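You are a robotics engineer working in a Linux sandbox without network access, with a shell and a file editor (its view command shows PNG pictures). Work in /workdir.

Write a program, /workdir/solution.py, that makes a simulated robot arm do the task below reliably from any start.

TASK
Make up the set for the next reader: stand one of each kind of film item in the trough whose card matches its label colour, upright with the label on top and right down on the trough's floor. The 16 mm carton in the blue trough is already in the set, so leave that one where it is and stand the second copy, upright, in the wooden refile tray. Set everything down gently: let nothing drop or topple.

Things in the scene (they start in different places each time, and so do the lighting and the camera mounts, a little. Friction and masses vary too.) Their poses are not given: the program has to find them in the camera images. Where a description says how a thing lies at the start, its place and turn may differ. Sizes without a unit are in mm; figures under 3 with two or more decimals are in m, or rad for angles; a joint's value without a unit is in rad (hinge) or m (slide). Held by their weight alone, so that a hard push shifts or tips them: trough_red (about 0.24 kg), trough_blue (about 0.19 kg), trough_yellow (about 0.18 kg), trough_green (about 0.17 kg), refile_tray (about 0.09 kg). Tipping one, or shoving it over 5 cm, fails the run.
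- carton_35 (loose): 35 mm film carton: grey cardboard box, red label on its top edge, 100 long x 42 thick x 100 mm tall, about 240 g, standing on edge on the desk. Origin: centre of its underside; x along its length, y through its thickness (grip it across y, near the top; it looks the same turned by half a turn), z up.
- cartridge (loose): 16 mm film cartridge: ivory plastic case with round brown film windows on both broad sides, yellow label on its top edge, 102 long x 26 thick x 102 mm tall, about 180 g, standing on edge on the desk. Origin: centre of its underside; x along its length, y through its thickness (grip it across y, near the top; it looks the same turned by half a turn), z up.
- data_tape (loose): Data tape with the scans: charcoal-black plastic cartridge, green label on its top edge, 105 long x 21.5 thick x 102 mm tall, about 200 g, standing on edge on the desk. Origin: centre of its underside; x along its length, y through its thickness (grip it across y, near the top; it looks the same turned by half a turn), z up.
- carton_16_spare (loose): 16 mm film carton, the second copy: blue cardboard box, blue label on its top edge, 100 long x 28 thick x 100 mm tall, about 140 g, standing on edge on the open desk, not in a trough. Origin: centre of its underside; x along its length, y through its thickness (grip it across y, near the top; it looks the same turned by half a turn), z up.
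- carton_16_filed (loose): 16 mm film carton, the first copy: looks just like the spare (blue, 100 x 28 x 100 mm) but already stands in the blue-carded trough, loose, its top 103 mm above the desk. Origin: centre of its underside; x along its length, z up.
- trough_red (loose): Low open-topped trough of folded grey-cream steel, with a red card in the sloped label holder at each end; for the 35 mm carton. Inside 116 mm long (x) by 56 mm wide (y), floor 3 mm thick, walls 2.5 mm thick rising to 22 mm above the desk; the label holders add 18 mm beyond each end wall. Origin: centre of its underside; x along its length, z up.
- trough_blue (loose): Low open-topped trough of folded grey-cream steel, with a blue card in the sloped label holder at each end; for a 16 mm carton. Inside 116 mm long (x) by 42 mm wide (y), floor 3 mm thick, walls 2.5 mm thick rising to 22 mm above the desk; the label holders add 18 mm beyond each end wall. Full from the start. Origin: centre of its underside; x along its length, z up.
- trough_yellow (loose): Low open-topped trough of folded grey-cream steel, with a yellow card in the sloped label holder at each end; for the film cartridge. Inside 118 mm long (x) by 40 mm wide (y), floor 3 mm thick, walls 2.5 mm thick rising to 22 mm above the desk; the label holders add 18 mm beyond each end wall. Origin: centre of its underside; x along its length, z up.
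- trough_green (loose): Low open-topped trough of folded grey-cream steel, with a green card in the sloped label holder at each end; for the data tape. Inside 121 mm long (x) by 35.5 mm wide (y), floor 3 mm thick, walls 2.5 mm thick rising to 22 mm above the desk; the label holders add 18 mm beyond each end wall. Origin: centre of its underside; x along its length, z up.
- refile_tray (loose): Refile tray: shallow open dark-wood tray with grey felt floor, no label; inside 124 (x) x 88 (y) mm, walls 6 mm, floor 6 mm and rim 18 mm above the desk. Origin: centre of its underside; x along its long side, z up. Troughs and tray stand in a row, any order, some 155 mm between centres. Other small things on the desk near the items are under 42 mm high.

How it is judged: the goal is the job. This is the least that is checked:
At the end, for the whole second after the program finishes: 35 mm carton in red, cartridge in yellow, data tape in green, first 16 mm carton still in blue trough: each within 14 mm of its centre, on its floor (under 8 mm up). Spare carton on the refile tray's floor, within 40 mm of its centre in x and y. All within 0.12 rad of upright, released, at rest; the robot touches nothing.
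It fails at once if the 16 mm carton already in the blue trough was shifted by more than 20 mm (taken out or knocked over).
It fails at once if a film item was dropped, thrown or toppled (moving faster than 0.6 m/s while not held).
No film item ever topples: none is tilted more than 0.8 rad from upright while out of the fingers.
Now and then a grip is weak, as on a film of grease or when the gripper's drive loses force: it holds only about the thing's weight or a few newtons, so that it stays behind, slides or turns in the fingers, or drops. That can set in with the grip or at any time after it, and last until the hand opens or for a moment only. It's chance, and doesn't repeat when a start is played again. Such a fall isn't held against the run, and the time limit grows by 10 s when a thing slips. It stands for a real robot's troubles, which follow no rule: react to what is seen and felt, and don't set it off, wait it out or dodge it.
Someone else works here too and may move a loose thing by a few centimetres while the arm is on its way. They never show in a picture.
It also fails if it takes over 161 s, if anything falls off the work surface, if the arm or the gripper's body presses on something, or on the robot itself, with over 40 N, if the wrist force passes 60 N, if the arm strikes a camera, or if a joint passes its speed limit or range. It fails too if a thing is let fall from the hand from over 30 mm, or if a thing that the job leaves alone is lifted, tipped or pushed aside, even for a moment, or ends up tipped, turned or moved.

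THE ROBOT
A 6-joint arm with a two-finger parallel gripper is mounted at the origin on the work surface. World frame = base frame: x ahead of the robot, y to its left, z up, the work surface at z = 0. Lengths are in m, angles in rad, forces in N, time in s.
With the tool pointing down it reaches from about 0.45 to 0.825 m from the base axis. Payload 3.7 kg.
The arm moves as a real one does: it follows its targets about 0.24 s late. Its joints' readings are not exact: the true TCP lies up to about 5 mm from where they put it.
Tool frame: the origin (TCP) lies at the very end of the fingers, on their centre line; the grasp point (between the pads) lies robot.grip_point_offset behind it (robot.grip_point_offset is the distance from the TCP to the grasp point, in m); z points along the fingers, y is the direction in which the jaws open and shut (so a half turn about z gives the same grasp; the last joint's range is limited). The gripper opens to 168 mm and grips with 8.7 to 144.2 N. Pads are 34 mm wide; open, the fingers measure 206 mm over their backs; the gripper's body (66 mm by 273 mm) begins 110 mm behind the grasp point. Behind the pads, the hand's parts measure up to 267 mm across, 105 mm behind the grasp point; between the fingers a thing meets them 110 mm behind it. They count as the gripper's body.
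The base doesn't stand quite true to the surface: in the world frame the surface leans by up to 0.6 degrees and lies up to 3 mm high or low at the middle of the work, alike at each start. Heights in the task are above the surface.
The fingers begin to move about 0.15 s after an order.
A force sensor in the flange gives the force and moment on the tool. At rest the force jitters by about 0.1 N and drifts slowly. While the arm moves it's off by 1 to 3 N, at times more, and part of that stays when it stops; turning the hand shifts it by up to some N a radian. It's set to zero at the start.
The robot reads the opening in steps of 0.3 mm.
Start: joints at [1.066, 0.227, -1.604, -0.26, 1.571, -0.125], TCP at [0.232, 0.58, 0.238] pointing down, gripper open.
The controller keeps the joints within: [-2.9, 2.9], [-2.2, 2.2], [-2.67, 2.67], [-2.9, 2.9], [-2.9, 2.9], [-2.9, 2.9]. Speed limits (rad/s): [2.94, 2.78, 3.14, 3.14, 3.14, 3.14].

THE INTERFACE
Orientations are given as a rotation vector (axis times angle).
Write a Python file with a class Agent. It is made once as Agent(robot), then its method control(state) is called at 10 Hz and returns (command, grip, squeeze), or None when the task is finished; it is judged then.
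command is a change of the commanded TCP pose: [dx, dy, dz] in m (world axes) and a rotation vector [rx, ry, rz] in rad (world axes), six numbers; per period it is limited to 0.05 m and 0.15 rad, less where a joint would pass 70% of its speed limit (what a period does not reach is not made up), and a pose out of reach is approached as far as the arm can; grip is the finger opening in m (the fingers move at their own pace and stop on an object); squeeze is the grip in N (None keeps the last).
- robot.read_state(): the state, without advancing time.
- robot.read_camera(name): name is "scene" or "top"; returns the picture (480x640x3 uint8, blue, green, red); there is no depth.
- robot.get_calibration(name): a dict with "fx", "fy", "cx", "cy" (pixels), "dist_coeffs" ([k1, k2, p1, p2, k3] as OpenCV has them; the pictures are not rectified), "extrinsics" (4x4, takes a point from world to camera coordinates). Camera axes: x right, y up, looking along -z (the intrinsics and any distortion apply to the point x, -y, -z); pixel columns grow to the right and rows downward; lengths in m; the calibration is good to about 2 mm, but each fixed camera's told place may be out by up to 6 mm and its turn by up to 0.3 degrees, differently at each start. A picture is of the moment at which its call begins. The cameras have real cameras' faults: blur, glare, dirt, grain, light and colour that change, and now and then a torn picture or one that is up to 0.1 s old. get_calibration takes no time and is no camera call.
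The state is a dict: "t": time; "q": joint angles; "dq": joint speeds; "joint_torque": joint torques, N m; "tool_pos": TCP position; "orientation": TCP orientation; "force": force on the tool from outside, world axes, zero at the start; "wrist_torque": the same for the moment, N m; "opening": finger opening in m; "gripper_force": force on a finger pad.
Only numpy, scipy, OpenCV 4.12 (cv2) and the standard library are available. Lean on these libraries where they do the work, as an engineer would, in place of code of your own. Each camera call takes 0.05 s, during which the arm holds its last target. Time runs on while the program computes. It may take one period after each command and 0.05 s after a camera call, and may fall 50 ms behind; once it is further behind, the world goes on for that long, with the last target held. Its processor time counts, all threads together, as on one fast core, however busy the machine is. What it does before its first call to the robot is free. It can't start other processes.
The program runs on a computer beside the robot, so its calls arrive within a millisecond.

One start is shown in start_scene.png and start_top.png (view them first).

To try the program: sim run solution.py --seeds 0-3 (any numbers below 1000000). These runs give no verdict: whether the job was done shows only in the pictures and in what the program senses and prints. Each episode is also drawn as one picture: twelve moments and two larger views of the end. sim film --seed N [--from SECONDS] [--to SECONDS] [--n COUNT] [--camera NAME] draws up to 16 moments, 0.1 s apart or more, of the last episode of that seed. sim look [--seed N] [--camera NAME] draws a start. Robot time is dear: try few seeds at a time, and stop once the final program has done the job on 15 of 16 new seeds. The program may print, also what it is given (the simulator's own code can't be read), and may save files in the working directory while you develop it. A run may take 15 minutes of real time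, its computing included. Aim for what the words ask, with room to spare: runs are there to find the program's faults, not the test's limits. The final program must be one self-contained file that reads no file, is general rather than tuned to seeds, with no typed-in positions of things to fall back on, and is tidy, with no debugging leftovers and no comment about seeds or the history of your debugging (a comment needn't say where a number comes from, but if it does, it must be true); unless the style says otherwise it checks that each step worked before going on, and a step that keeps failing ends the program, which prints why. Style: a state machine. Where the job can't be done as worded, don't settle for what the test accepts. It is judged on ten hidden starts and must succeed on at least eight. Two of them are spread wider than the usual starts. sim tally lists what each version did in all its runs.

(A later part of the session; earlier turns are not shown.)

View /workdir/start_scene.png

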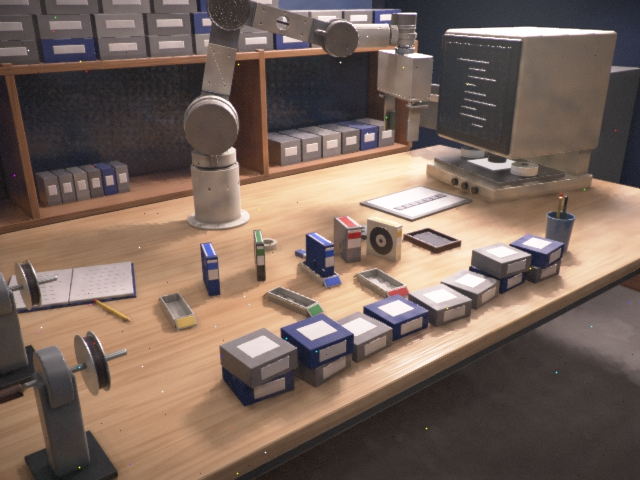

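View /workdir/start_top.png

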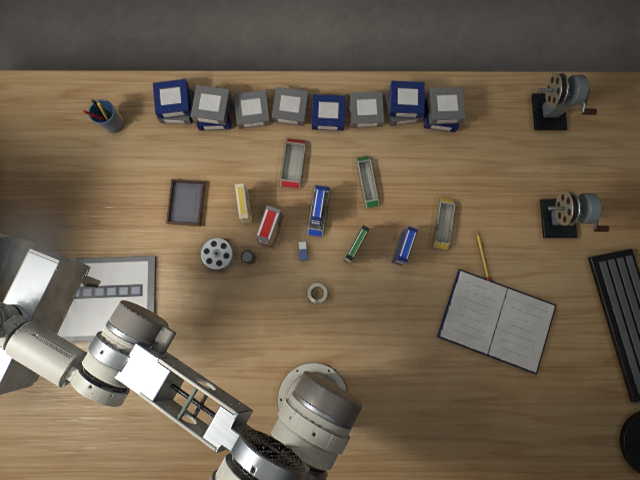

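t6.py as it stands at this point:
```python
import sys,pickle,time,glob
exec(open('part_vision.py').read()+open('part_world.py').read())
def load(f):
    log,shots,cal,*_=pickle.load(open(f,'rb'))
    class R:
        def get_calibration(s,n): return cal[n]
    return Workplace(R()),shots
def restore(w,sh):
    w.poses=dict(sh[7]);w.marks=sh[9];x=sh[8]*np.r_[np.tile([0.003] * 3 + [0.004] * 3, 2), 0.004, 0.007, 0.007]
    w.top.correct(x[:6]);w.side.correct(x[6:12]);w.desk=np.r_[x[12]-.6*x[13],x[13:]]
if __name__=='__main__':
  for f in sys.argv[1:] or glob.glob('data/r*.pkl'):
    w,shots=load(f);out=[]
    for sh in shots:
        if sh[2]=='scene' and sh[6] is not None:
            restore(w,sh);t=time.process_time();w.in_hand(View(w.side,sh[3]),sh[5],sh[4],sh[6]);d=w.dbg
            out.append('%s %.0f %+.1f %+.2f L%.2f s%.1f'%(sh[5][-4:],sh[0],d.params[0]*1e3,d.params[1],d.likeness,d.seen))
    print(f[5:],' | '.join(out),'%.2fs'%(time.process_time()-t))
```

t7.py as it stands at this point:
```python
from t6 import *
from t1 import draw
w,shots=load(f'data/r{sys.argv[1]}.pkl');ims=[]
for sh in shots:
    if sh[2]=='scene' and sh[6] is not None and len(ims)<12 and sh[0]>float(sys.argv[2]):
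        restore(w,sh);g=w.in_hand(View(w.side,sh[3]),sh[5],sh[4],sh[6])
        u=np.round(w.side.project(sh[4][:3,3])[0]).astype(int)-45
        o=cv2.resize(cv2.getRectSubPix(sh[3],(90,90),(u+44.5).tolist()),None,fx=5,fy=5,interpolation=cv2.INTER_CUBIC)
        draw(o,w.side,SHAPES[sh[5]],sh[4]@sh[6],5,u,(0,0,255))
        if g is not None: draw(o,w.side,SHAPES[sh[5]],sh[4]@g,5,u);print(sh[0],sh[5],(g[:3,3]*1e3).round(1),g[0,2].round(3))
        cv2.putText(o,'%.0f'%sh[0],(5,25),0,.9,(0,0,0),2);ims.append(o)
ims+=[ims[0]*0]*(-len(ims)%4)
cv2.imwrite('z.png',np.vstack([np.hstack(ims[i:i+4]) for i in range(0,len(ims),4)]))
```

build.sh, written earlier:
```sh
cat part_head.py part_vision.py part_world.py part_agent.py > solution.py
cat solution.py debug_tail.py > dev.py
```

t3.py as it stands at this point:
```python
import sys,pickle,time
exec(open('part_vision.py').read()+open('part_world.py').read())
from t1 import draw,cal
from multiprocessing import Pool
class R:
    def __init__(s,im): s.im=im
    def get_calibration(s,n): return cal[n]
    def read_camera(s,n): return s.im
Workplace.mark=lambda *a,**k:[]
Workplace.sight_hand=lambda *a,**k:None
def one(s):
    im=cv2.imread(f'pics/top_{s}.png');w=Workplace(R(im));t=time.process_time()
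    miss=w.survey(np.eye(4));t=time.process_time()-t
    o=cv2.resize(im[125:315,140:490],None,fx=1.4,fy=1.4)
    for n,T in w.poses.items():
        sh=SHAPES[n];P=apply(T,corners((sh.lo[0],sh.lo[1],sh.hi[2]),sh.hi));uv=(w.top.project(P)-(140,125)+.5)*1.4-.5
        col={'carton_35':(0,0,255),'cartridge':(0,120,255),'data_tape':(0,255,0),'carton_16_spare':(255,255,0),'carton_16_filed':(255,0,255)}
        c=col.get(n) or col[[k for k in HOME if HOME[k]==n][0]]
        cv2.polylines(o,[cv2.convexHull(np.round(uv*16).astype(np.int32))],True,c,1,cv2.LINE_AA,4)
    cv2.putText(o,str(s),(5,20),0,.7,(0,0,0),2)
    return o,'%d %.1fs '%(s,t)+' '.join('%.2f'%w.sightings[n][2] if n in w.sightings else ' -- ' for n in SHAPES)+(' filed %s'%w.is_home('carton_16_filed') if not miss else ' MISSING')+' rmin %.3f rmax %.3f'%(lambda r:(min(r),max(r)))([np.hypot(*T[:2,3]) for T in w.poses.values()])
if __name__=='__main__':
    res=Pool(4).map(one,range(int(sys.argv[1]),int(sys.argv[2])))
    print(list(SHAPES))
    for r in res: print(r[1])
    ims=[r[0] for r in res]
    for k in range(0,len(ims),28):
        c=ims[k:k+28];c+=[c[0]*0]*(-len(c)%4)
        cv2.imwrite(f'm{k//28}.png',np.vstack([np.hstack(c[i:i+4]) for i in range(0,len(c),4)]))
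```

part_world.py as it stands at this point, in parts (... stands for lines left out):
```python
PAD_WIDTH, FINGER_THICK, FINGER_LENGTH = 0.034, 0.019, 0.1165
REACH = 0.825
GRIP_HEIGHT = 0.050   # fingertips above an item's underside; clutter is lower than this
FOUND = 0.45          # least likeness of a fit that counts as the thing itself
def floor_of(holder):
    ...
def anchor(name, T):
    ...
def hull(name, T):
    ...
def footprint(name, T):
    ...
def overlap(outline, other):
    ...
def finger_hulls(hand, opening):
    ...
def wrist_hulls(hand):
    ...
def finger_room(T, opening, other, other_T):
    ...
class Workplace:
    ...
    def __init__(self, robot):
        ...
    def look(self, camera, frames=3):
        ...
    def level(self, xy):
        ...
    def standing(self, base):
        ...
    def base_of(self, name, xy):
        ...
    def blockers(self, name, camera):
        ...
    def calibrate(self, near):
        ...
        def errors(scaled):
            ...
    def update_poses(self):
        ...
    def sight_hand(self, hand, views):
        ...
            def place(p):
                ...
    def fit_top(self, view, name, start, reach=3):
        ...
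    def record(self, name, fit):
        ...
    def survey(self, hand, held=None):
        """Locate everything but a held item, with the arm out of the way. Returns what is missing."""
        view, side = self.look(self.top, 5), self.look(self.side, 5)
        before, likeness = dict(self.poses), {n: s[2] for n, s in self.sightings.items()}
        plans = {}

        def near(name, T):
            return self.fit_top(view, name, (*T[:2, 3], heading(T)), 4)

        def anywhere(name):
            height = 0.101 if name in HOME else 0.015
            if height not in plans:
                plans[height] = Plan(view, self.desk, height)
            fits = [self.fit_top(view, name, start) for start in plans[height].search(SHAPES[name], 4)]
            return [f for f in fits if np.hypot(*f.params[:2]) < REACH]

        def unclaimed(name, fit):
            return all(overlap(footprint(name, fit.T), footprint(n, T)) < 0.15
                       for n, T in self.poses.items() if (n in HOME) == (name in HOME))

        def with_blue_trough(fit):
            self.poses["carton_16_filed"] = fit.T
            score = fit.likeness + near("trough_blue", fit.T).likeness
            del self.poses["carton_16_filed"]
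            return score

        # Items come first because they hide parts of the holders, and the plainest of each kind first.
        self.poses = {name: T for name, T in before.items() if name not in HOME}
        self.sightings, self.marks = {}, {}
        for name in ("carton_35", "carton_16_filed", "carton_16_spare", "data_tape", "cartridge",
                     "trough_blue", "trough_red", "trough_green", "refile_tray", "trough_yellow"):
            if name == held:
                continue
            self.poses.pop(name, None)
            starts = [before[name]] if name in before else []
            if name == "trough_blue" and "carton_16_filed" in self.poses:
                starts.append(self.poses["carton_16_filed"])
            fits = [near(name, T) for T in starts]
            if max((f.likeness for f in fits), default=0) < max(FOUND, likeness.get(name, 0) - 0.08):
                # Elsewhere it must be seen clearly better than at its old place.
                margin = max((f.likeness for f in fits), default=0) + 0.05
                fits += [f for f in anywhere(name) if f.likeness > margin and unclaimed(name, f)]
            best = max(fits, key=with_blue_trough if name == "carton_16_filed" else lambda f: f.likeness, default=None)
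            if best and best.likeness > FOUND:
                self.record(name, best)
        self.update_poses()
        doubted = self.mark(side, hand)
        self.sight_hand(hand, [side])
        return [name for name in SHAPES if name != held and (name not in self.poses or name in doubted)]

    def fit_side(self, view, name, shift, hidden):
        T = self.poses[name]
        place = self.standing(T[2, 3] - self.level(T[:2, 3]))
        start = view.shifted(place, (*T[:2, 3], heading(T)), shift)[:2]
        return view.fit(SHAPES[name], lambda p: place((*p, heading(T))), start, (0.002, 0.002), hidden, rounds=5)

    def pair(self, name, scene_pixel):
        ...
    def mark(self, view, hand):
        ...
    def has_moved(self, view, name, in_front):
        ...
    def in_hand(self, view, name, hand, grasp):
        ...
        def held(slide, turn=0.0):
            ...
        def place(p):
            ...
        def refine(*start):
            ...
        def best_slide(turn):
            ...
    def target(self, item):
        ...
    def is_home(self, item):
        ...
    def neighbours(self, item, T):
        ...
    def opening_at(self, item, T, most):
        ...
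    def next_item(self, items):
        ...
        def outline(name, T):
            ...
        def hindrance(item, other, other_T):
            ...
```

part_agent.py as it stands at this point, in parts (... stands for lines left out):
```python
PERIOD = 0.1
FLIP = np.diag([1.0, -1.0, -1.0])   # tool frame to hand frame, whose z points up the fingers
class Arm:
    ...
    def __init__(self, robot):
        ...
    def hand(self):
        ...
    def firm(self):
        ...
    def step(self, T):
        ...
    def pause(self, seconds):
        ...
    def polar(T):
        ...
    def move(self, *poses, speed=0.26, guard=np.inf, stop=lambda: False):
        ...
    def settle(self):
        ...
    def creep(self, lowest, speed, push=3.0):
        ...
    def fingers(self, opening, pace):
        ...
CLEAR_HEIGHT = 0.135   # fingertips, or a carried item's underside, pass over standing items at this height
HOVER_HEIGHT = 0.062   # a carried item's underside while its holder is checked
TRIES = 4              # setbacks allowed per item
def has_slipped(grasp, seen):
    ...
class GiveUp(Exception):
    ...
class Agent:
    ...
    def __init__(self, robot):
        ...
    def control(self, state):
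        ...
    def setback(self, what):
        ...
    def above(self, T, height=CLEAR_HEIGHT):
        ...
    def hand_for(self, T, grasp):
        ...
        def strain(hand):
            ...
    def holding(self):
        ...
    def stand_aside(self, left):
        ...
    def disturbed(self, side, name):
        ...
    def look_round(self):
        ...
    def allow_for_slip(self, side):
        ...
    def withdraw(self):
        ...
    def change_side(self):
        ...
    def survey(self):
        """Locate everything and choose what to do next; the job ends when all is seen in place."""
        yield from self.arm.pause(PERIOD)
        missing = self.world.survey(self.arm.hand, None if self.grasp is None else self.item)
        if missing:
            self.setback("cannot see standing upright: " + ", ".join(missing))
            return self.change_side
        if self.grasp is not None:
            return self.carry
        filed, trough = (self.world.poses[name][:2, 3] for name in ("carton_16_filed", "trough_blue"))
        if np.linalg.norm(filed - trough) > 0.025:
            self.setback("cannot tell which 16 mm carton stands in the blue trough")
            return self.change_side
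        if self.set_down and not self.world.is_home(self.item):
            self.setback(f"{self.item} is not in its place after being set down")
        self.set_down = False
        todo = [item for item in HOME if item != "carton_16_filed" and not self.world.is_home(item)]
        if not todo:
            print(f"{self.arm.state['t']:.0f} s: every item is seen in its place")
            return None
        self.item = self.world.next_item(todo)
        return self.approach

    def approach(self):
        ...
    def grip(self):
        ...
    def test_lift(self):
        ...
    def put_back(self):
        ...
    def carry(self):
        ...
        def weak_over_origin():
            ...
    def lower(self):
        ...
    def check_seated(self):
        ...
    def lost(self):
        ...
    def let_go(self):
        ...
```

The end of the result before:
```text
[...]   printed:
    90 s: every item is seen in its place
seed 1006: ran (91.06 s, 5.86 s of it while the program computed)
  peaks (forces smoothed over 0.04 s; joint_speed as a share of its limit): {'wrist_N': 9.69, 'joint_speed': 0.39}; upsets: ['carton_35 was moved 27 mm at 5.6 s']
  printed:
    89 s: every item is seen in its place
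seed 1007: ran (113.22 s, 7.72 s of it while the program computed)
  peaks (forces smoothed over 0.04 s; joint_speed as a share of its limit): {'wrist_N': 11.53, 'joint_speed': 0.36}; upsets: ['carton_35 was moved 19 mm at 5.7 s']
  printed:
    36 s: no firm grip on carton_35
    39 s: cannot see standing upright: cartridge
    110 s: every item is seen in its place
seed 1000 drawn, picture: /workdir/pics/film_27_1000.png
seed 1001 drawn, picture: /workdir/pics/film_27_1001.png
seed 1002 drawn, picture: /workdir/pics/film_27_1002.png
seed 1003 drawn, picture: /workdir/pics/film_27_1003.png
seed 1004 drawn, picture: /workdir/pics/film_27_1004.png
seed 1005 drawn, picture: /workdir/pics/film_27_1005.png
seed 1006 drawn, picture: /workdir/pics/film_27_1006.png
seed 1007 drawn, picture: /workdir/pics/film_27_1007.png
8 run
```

```bash
cd /workdir; cat > ends.py <<'E'
import cv2,sys,glob,numpy as np
ims=[]
for s in range(int(sys.argv[1]),int(sys.argv[2])+1):
    f=max(glob.glob(f'pics/film_*_{s}.png'),key=lambda f:int(f.split('_')[1]));i=cv2.imread(f)
    a=cv2.resize(i[675+130:675+290,130:470],None,fx=1.5,fy=1.5,interpolation=cv2.INTER_CUBIC);b=cv2.resize(i[675+170:675+330,600+110:600+450],None,fx=1.5,fy=1.5,interpolation=cv2.INTER_CUBIC)
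    o=np.hstack([a,b]);cv2.putText(o,str(s),(5,22),0,.7,(0,0,255),2);ims.append(o)
cv2.imwrite('z.png',np.vstack([np.hstack(ims[i:i+2]) for i in range(0,len(ims),2)]))
E
python3 ends.py 1000 1007; sim film --seed 1007 --from 38 --to 46 --n 4 --camera top; sim tally | tail -2
```

View /workdir/z.png

```text
picture: /workdir/pics/part_1_1007.png
version 8, dev.py: 4 runs, on seeds 18,39,47,54; peak wrist force 14 N, highest fall 0 mm, largest shift of a thing to be left alone 0 mm
version 9, solution.py as it stands: 8 runs, on seeds 1000-1007; peak wrist force 12 N, highest fall 0 mm, largest shift of a thing to be left alone 0 mm
```

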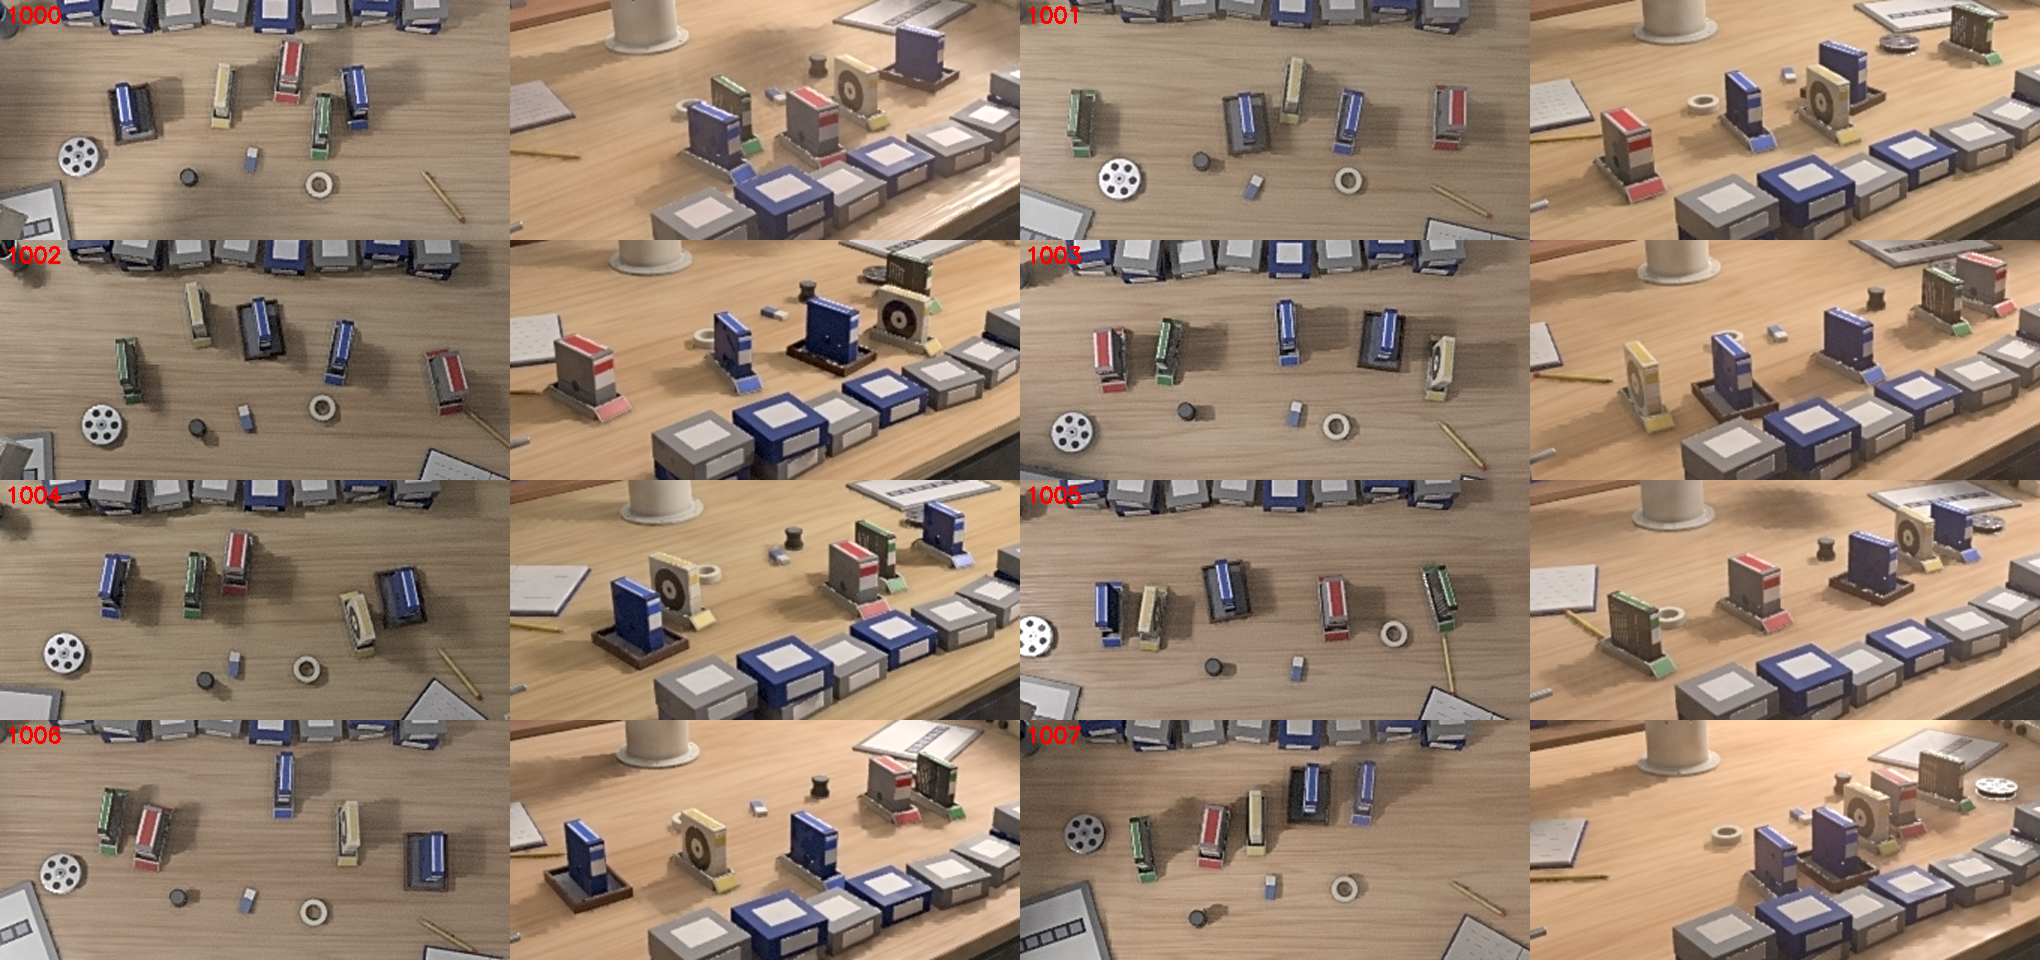

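View /workdir/pics/part_1_1007.png

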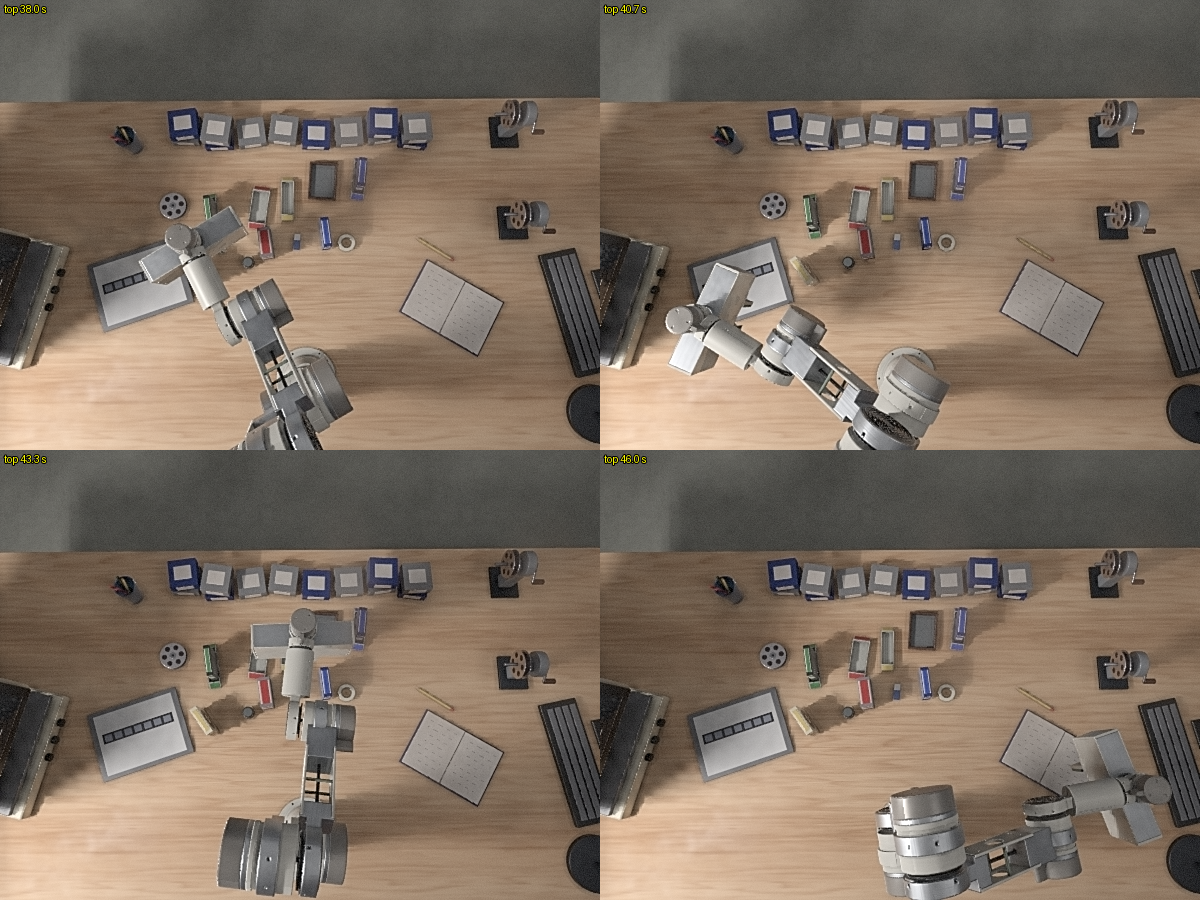

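```bash
cd /workdir; python3 - <<'E'
s=open('part_world.py').read()
s=s.replace('''        """Locate everything but a held item, with the arm out of the way. Returns what is missing."""
''','''        """Locate everything but a held item, with the arm out of the way.

        Returns the things it could not make out; if there are any, it keeps the earlier poses.
        """
''')
s=s.replace("        before, likeness = dict(self.poses), {n: s[2] for n, s in self.sightings.items()}\n","        before, earlier = self.poses, self.sightings\n")
a=s.index("            if max((f.likeness for f in fits), default=0) < max(FOUND");b=s.index("            best = max(fits, key=with_blue")
s=s[:a]+'''            staying = max((f.likeness for f in fits), default=0)
            if name not in earlier or staying < max(FOUND, earlier[name][2] - 0.08):
                # Elsewhere it must be seen better than at its old place, and much better if far away.
                for fit in anywhere(name):
                    far = name in before and np.linalg.norm((fit.T - before[name])[:2, 3]) > 0.08
                    if fit.likeness > staying + (0.2 if far else 0.05) and unclaimed(name, fit):
                        fits.append(fit)
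'''+s[b:]
a=s.index("        self.sight_hand(hand, [side])\n        return [name for");b=s.index("    def fit_side")
s=s[:a]+'''        missing = [name for name in SHAPES if name != held and (name not in self.poses or name in doubted)]
        if not missing and self.base_of("carton_16_filed", self.poses["carton_16_filed"][:2, 3]) == 0:
            missing = ["carton_16_filed"]
        if missing:
            self.poses, self.sightings, self.pairs = before, earlier, []
        else:
            self.sight_hand(hand, [side])
        return missing

'''+s[b:]
open('part_world.py','w').write(s)
s=open('part_agent.py').read()
a=s.index("        filed, trough = (");b=s.index("        if self.set_down and")
s=s[:a]+s[b:]
open('part_agent.py','w').write(s)
E
sh build.sh; sed -n '/def survey(self, hand/,/def has_moved/p' part_world.py; OMP_NUM_THREADS=1 python3 t3.py 1 113 2>&1| grep -v 'filed True'
cat > t10.py <<'E'
# replay logged survey pictures, with one survey in which the cartridge is painted out
from t6 import *
log,shots,cal,*_=pickle.load(open('data/r290920.pkl','rb'))
class R:
    def get_calibration(s,n): return cal[n]
    def read_camera(s,n): return s.p[n]
r=R();w=Workplace(r);good={'top':shots[0][3],'scene':shots[1][3]}
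w2,_=load('data/r290920.pkl');restore(w2,shots[2]);bad={}
for n,c in(('top',w2.top),('scene',w2.side)):
    m=np.zeros((480,640),np.uint8);cv2.fillConvexPoly(m,cv2.convexHull(c.project(hull('cartridge',w2.poses['cartridge'])).astype(np.int32)),1)
    bad[n]=cv2.inpaint(good[n],cv2.dilate(m,np.ones((5,5),np.uint8)),3,cv2.INPAINT_TELEA)
for p in(bad,good,bad,good):
    r.p=p;print(p is good,w.survey(shots[0][4]),w.poses.get('cartridge',np.zeros((4,4)))[:2,3].round(3))
E
OMP_NUM_THREADS=1 python3 t10.py
```

```text
    def survey(self, hand, held=None):
        """Locate everything but a held item, with the arm out of the way.

        Returns the things it could not make out; if there are any, it keeps the earlier poses.
        """
        view, side = self.look(self.top, 5), self.look(self.side, 5)
        before, earlier = self.poses, self.sightings
        plans = {}

        def near(name, T):
            return self.fit_top(view, name, (*T[:2, 3], heading(T)), 4)

        def anywhere(name):
            height = 0.101 if name in HOME else 0.015
            if height not in plans:
                plans[height] = Plan(view, self.desk, height)
            fits = [self.fit_top(view, name, start) for start in plans[height].search(SHAPES[name], 4)]
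            return [f for f in fits if np.hypot(*f.params[:2]) < REACH]

        def unclaimed(name, fit):
            return all(overlap(footprint(name, fit.T), footprint(n, T)) < 0.15
                       for n, T in self.poses.items() if (n in HOME) == (name in HOME))

        def with_blue_trough(fit):
            self.poses["carton_16_filed"] = fit.T
            score = fit.likeness + near("trough_blue", fit.T).likeness
            del self.poses["carton_16_filed"]
            return score

        # Items come first because they hide parts of the holders, and the plainest of each kind first.
        self.poses = {name: T for name, T in before.items() if name not in HOME}
        self.sightings, self.marks = {}, {}
        for name in ("carton_35", "carton_16_filed", "carton_16_spare", "data_tape", "cartridge",
                     "trough_blue", "trough_red", "trough_green", "refile_tray", "trough_yellow"):
            if name == held:
                continue
            self.poses.pop(name, None)
            starts = [before[name]] if name in before else []
            if name == "trough_blue" and "carton_16_filed" in self.poses:
                starts.append(self.poses["carton_16_filed"])
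            fits = [near(name, T) for T in starts]
            staying = max((f.likeness for f in fits), default=0)
            if name not in earlier or staying < max(FOUND, earlier[name][2] - 0.08):
                # Elsewhere it must be seen better than at its old place, and much better if far away.
                for fit in anywhere(name):
                    far = name in before and np.linalg.norm((fit.T - before[name])[:2, 3]) > 0.08
                    if fit.likeness > staying + (0.2 if far else 0.05) and unclaimed(name, fit):
                        fits.append(fit)
            best = max(fits, key=with_blue_trough if name == "carton_16_filed" else lambda f: f.likeness, default=None)
            if best and best.likeness > FOUND:
                self.record(name, best)
        self.update_poses()
        doubted = self.mark(side, hand)
        missing = [name for name in SHAPES if name != held and (name not in self.poses or name in doubted)]
        if not missing and self.base_of("carton_16_filed", self.poses["carton_16_filed"][:2, 3]) == 0:
            missing = ["carton_16_filed"]
        if missing:
            self.poses, self.sightings, self.pairs = before, earlier, []
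        else:
            self.sight_hand(hand, [side])
        return missing

    def fit_side(self, view, name, shift, hidden):
        T = self.poses[name]
        place = self.standing(T[2, 3] - self.level(T[:2, 3]))
        start = view.shifted(place, (*T[:2, 3], heading(T)), shift)[:2]
        return view.fit(SHAPES[name], lambda p: place((*p, heading(T))), start, (0.002, 0.002), hidden, rounds=5)

    def pair(self, name, scene_pixel):
        T = self.poses[name]
        return (*self.sightings[name][0], *scene_pixel, anchor(name, T)[2] - self.level(T[:2, 3]))

    def mark(self, view, hand):
        """Note where each thing is in the scene picture, so that a later move shows.

        Returns the items that this camera should see standing there, but does not.
        """
        if self.poses and not self.pairs:
            common = peak(sum(view.scan(SHAPES[n], T, self.blockers(n, self.side), 14) for n, T in self.poses.items()))
            self.pairs = [self.pair(n, self.side.project(anchor(n, T))[0] + common) for n, T in self.poses.items()]
            self.calibrate(hand[:3, 3])
        doubted = []
        for name, T in self.poses.items():
            hidden = self.blockers(name, self.side)
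            fit = self.fit_side(view, name, peak(view.scan(SHAPES[name], T, hidden, 5)), hidden)
            if fit.seen > 0.25 and fit.likeness > FOUND:
                self.marks[name] = self.side.project(anchor(name, fit.T))[0], fit.likeness
            elif fit.seen > 0.5 and name in HOME and self.sightings[name][2] < 0.7:
                doubted.append(name)
        if len(self.marks) >= 4:
            self.pairs = [self.pair(name, pixel) for name, (pixel, _) in self.marks.items()]
        return doubted

    def has_moved(self, view, name, in_front):
['carton_35', 'cartridge', 'data_tape', 'carton_16_spare', 'carton_16_filed', 'trough_red', 'trough_yellow', 'trough_green', 'trough_blue', 'refile_tray']
False ['cartridge'] [0. 0.]
True [] [0.456 0.001]
False ['cartridge'] [0.456 0.001]
True [] [0.455 0.001]
```

```bash
cd /workdir; awk 'length>120{print FNR": "length}' solution.py; sim run solution.py --seeds 2000-2007 | grep -v drawn | cut -c1-250; python3 ends.py 2000 2007
```

View /workdir/z.png

```text
seed 2000: ran (114.62 s, 7.42 s of it while the program computed)
  peaks (forces smoothed over 0.04 s; joint_speed as a share of its limit): {'wrist_N': 12.22, 'joint_speed': 0.4}; upsets: ['carton_35 was moved 18 mm at 5.7 s']
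  printed:
    7 s: carton_35 has been moved
    43 s: no firm grip on cartridge
    112 s: every item is seen in its place
seed 2001: ran (92.7 s, 6.9 s of it while the program computed)
  peaks (forces smoothed over 0.04 s; joint_speed as a share of its limit): {'wrist_N': 12.32, 'joint_speed': 0.33}
  printed:
    91 s: every item is seen in its place
seed 2002: ran (90.88 s, 6.58 s of it while the program computed)
  peaks (forces smoothed over 0.04 s; joint_speed as a share of its limit): {'wrist_N': 11.73, 'joint_speed': 0.33}
  printed:
    89 s: every item is seen in its place
seed 2003: ran (89.01 s, 6.21 s of it while the program computed)
  peaks (forces smoothed over 0.04 s; joint_speed as a share of its limit): {'wrist_N': 13.08, 'joint_speed': 0.35}
  printed:
    87 s: every item is seen in its place
seed 2004: ran (112.12 s, 7.52 s of it while the program computed)
  peaks (forces smoothed over 0.04 s; joint_speed as a share of its limit): {'wrist_N': 31.57, 'joint_speed': 0.34}; upsets: ['carton_35 was moved 35 mm at 6.8 s']
  printed:
    8 s: carton_35 has been moved
    83 s: data_tape sits differently in the fingers
    84 s: the grip on data_tape was weak on lifting
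    96 s: data_tape sits differently in the fingers
    110 s: every item is seen in its place
seed 2005: ran (101.28 s, 6.58 s of it while the program computed)
  peaks (forces smoothed over 0.04 s; joint_speed as a share of its limit): {'wrist_N': 11.39, 'joint_speed': 0.32}; upsets: ['carton_35 was moved 27 mm at 7.2 s']
  printed:
    8 s: carton_35 has been moved
    99 s: every item is seen in its place
seed 2006: ran (101.32 s, 6.92 s of it while the program computed)
  peaks (forces smoothed over 0.04 s; joint_speed as a share of its limit): {'wrist_N': 7.89, 'joint_speed': 0.36}; upsets: ['carton_35 was moved 24 mm at 7.0 s']
  printed:
    8 s: carton_35 has been moved
    99 s: every item is seen in its place
seed 2007: ran (99.74 s, 7.14 s of it while the program computed)
  peaks (forces smoothed over 0.04 s; joint_speed as a share of its limit): {'wrist_N': 12.5, 'joint_speed': 0.43}; upsets: ['carton_35 was moved 34 mm at 5.6 s']
  printed:
    7 s: carton_35 has been moved
    98 s: every item is seen in its place
8 run
```

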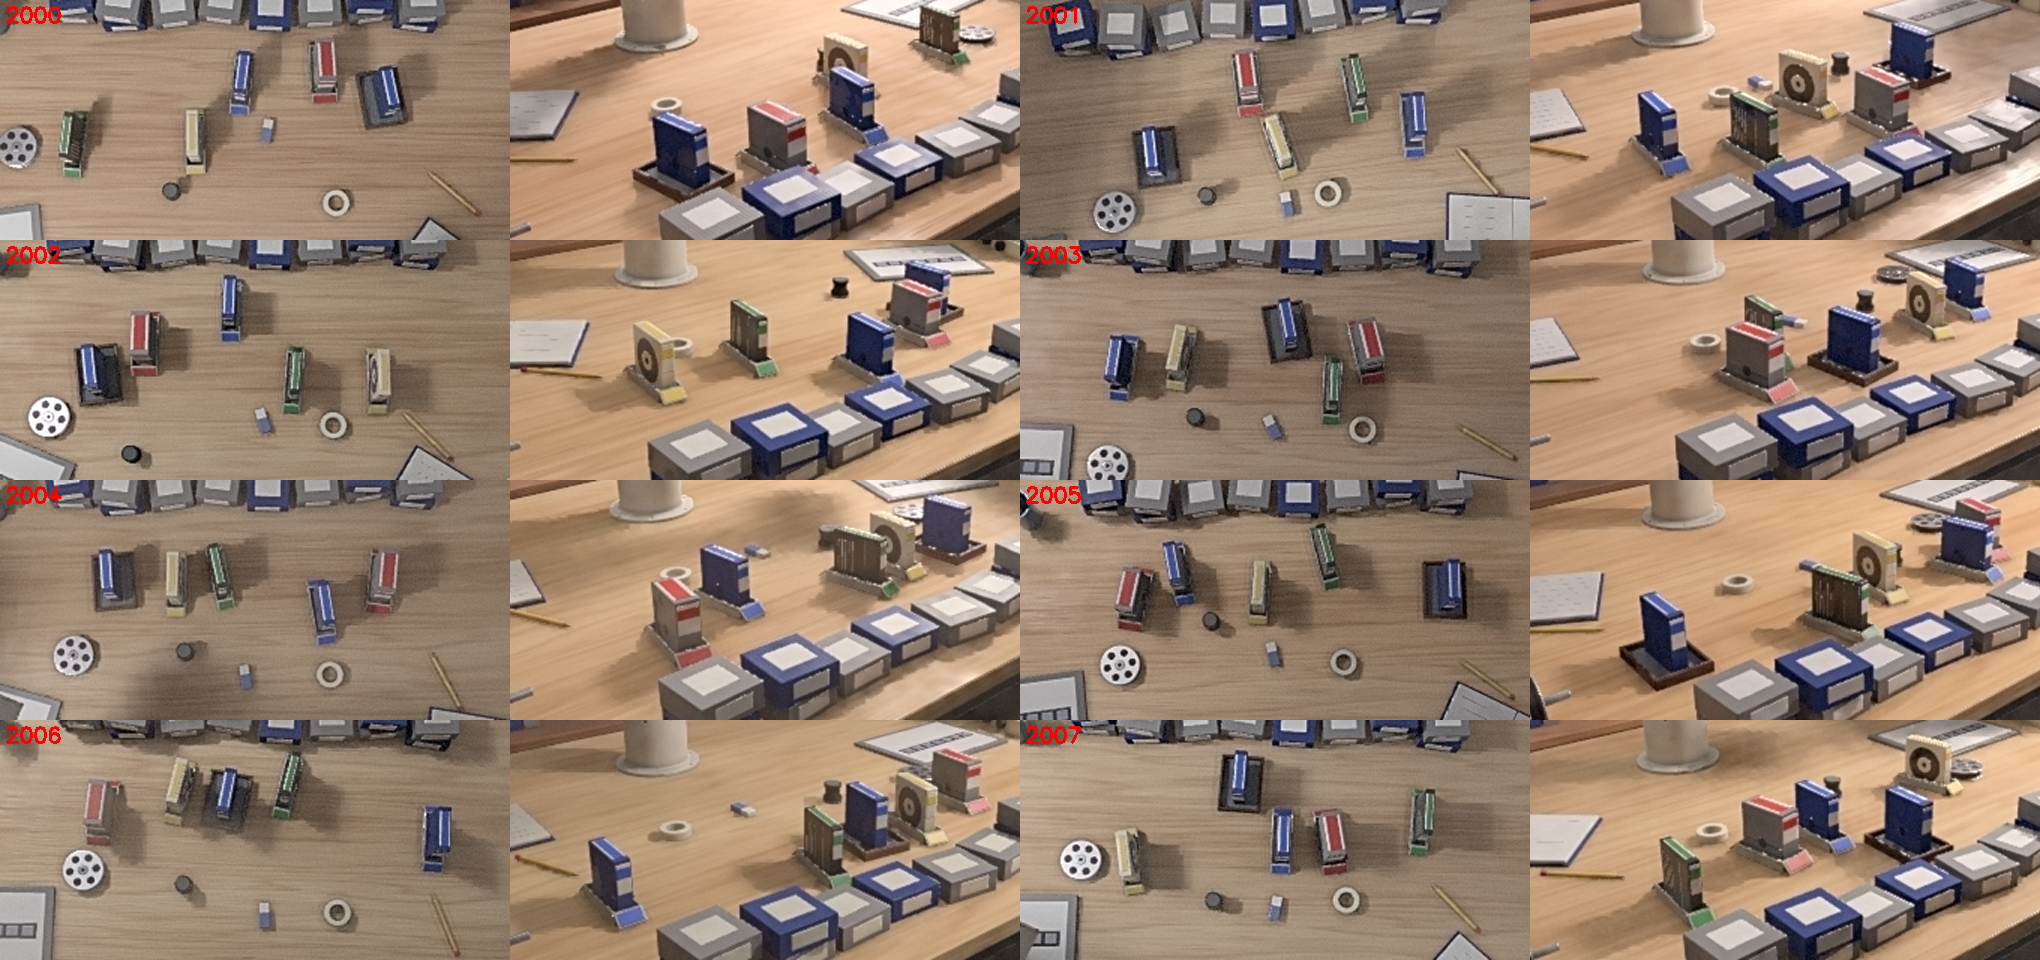

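```bash
cd /workdir; sim tally | tail -1; sim film --seed 2004 --from 78 --to 108 --n 16 --camera scene; sim run dev.py --seeds 2004 | cut -c1-250
```

```text
version 10, solution.py as it stands: 8 runs, on seeds 2000-2007; peak wrist force 32 N, highest fall 0 mm, largest shift of a thing to be left alone 0 mm
picture: /workdir/pics/part_2_2004.png
seed 2004: stopped at 97.52 s: the program stopped with an error, or used up its computing time (97.52 s, 7.12 s of it while the program computed)
  peaks (forces smoothed over 0.04 s; joint_speed as a share of its limit): {'wrist_N': 8.77, 'joint_speed': 0.34}; upsets: ['carton_35 was moved 35 mm at 6.9 s']
  printed:
    Traceback (most recent call last):
      File "/workdir/dev.py", line 1179, in control
        pickle.dump((s.log,s.shots,{n:s.robot.get_calibration(n) for n in('top','scene')},[(h[0] is w.top,h[1],h[2]) for h in w.hands],w.pairs,None,w.estimate),open('/workdir/data/r%d.pkl'%s.id,'wb'))
                                      ^^^^^^^
    AttributeError: 'Agent' object has no attribute 'robot'
    id 93164
    8 s: carton_35 has been moved
      27.3 carton_35 contact +1.1 mm
      48.7 carton_16_spare contact -0.7 mm
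      70.6 cartridge contact -0.1 mm
    83 s: data_tape sits differently in the fingers
      92.4 data_tape contact -3.2 mm
    97 s: every item is seen in its place
      dips [] hands top/side 9 15
       carton_35 [0.8 2. ] 0.010;   cartridge [-0.6 -0.9] 0.005;   data_tape [-0.4  1.2] -0.012;   carton_16_spare [ 0.1 -0.8] 0.009;   carton_16_filed [ 1.2 -0.9] -0.034;
seed 2004 drawn, picture: /workdir/pics/film_36_2004.png
1 run
```

View /workdir/pics/part_2_2004.png

```bash
cd /workdir; sed -i 's/s.robot.get_cal/s.world.robot.get_cal/' debug_tail.py; sh build.sh; sim run dev.py --seeds 2004 | cut -c1-250; python3 t7.py 93164 70
```

View /workdir/z.png

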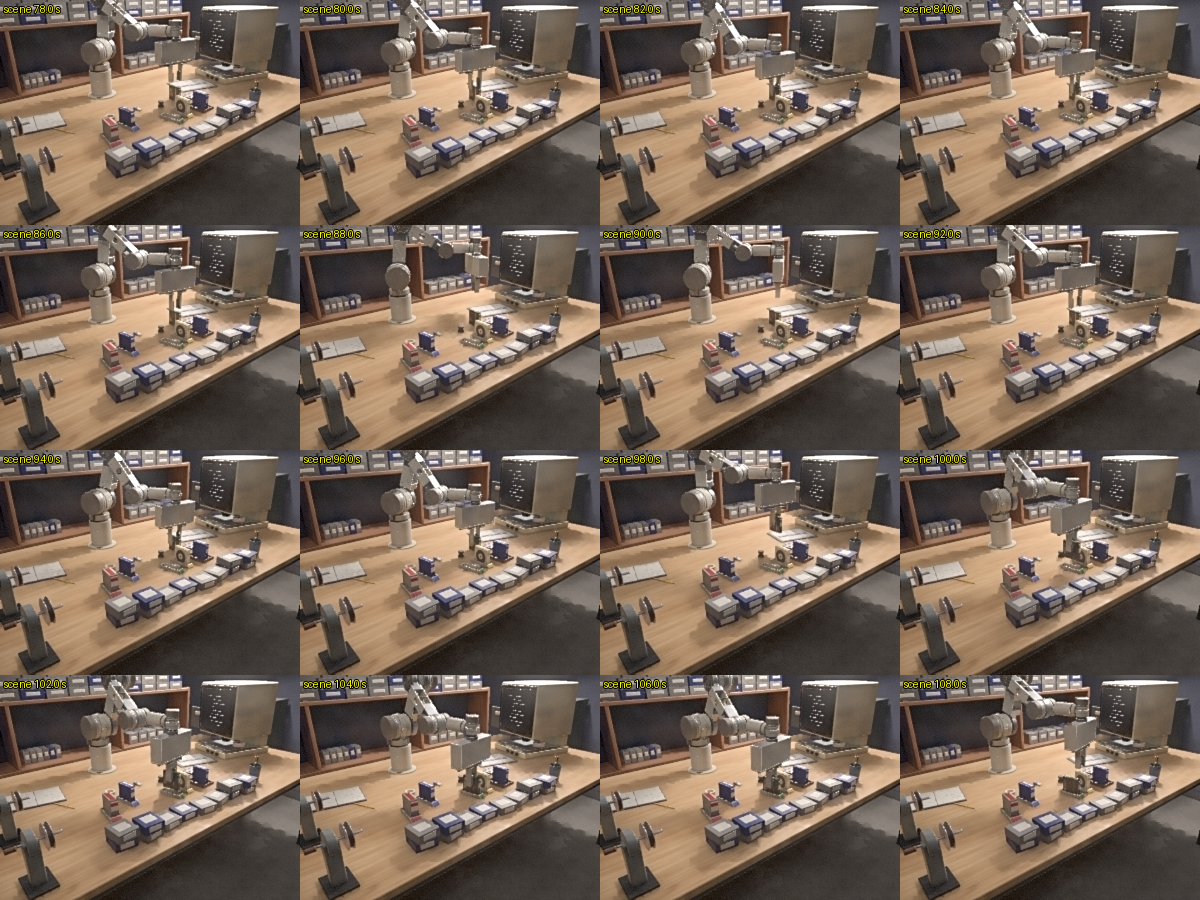

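```text
seed 2004: stopped at 0.00 s: the program stopped with an error, or used up its computing time (0.0 s)
  peaks (forces smoothed over 0.04 s; joint_speed as a share of its limit): {'wrist_N': 0.0, 'joint_speed': 0.0}
  printed:
    Traceback (most recent call last):
      File "/workdir/dev.py", line 1155
        s.log=[]; s.shots=[]; s.last=None; s.id=int(abs.world.robot.get_calibration('top')['extrinsics'][0,3])*1e7)%1000000; print('id',s.id)
                                                                                                                  ^
    SyntaxError: unmatched ')'
1 run
Traceback (most recent call last):
  File "/workdir/t7.py", line 3, in <module>
    w,shots=load(f'data/r{sys.argv[1]}.pkl');ims=[]
            ~~~~^^^^^^^^^^^^^^^^^^^^^^^^^^^^
  File "/workdir/t6.py", line 4, in load
    log,shots,cal,*_=pickle.load(open(f,'rb'))
                                 ~~~~^^^^^^^^
FileNotFoundError: [Errno 2] No such file or directory: 'data/r93164.pkl'
```

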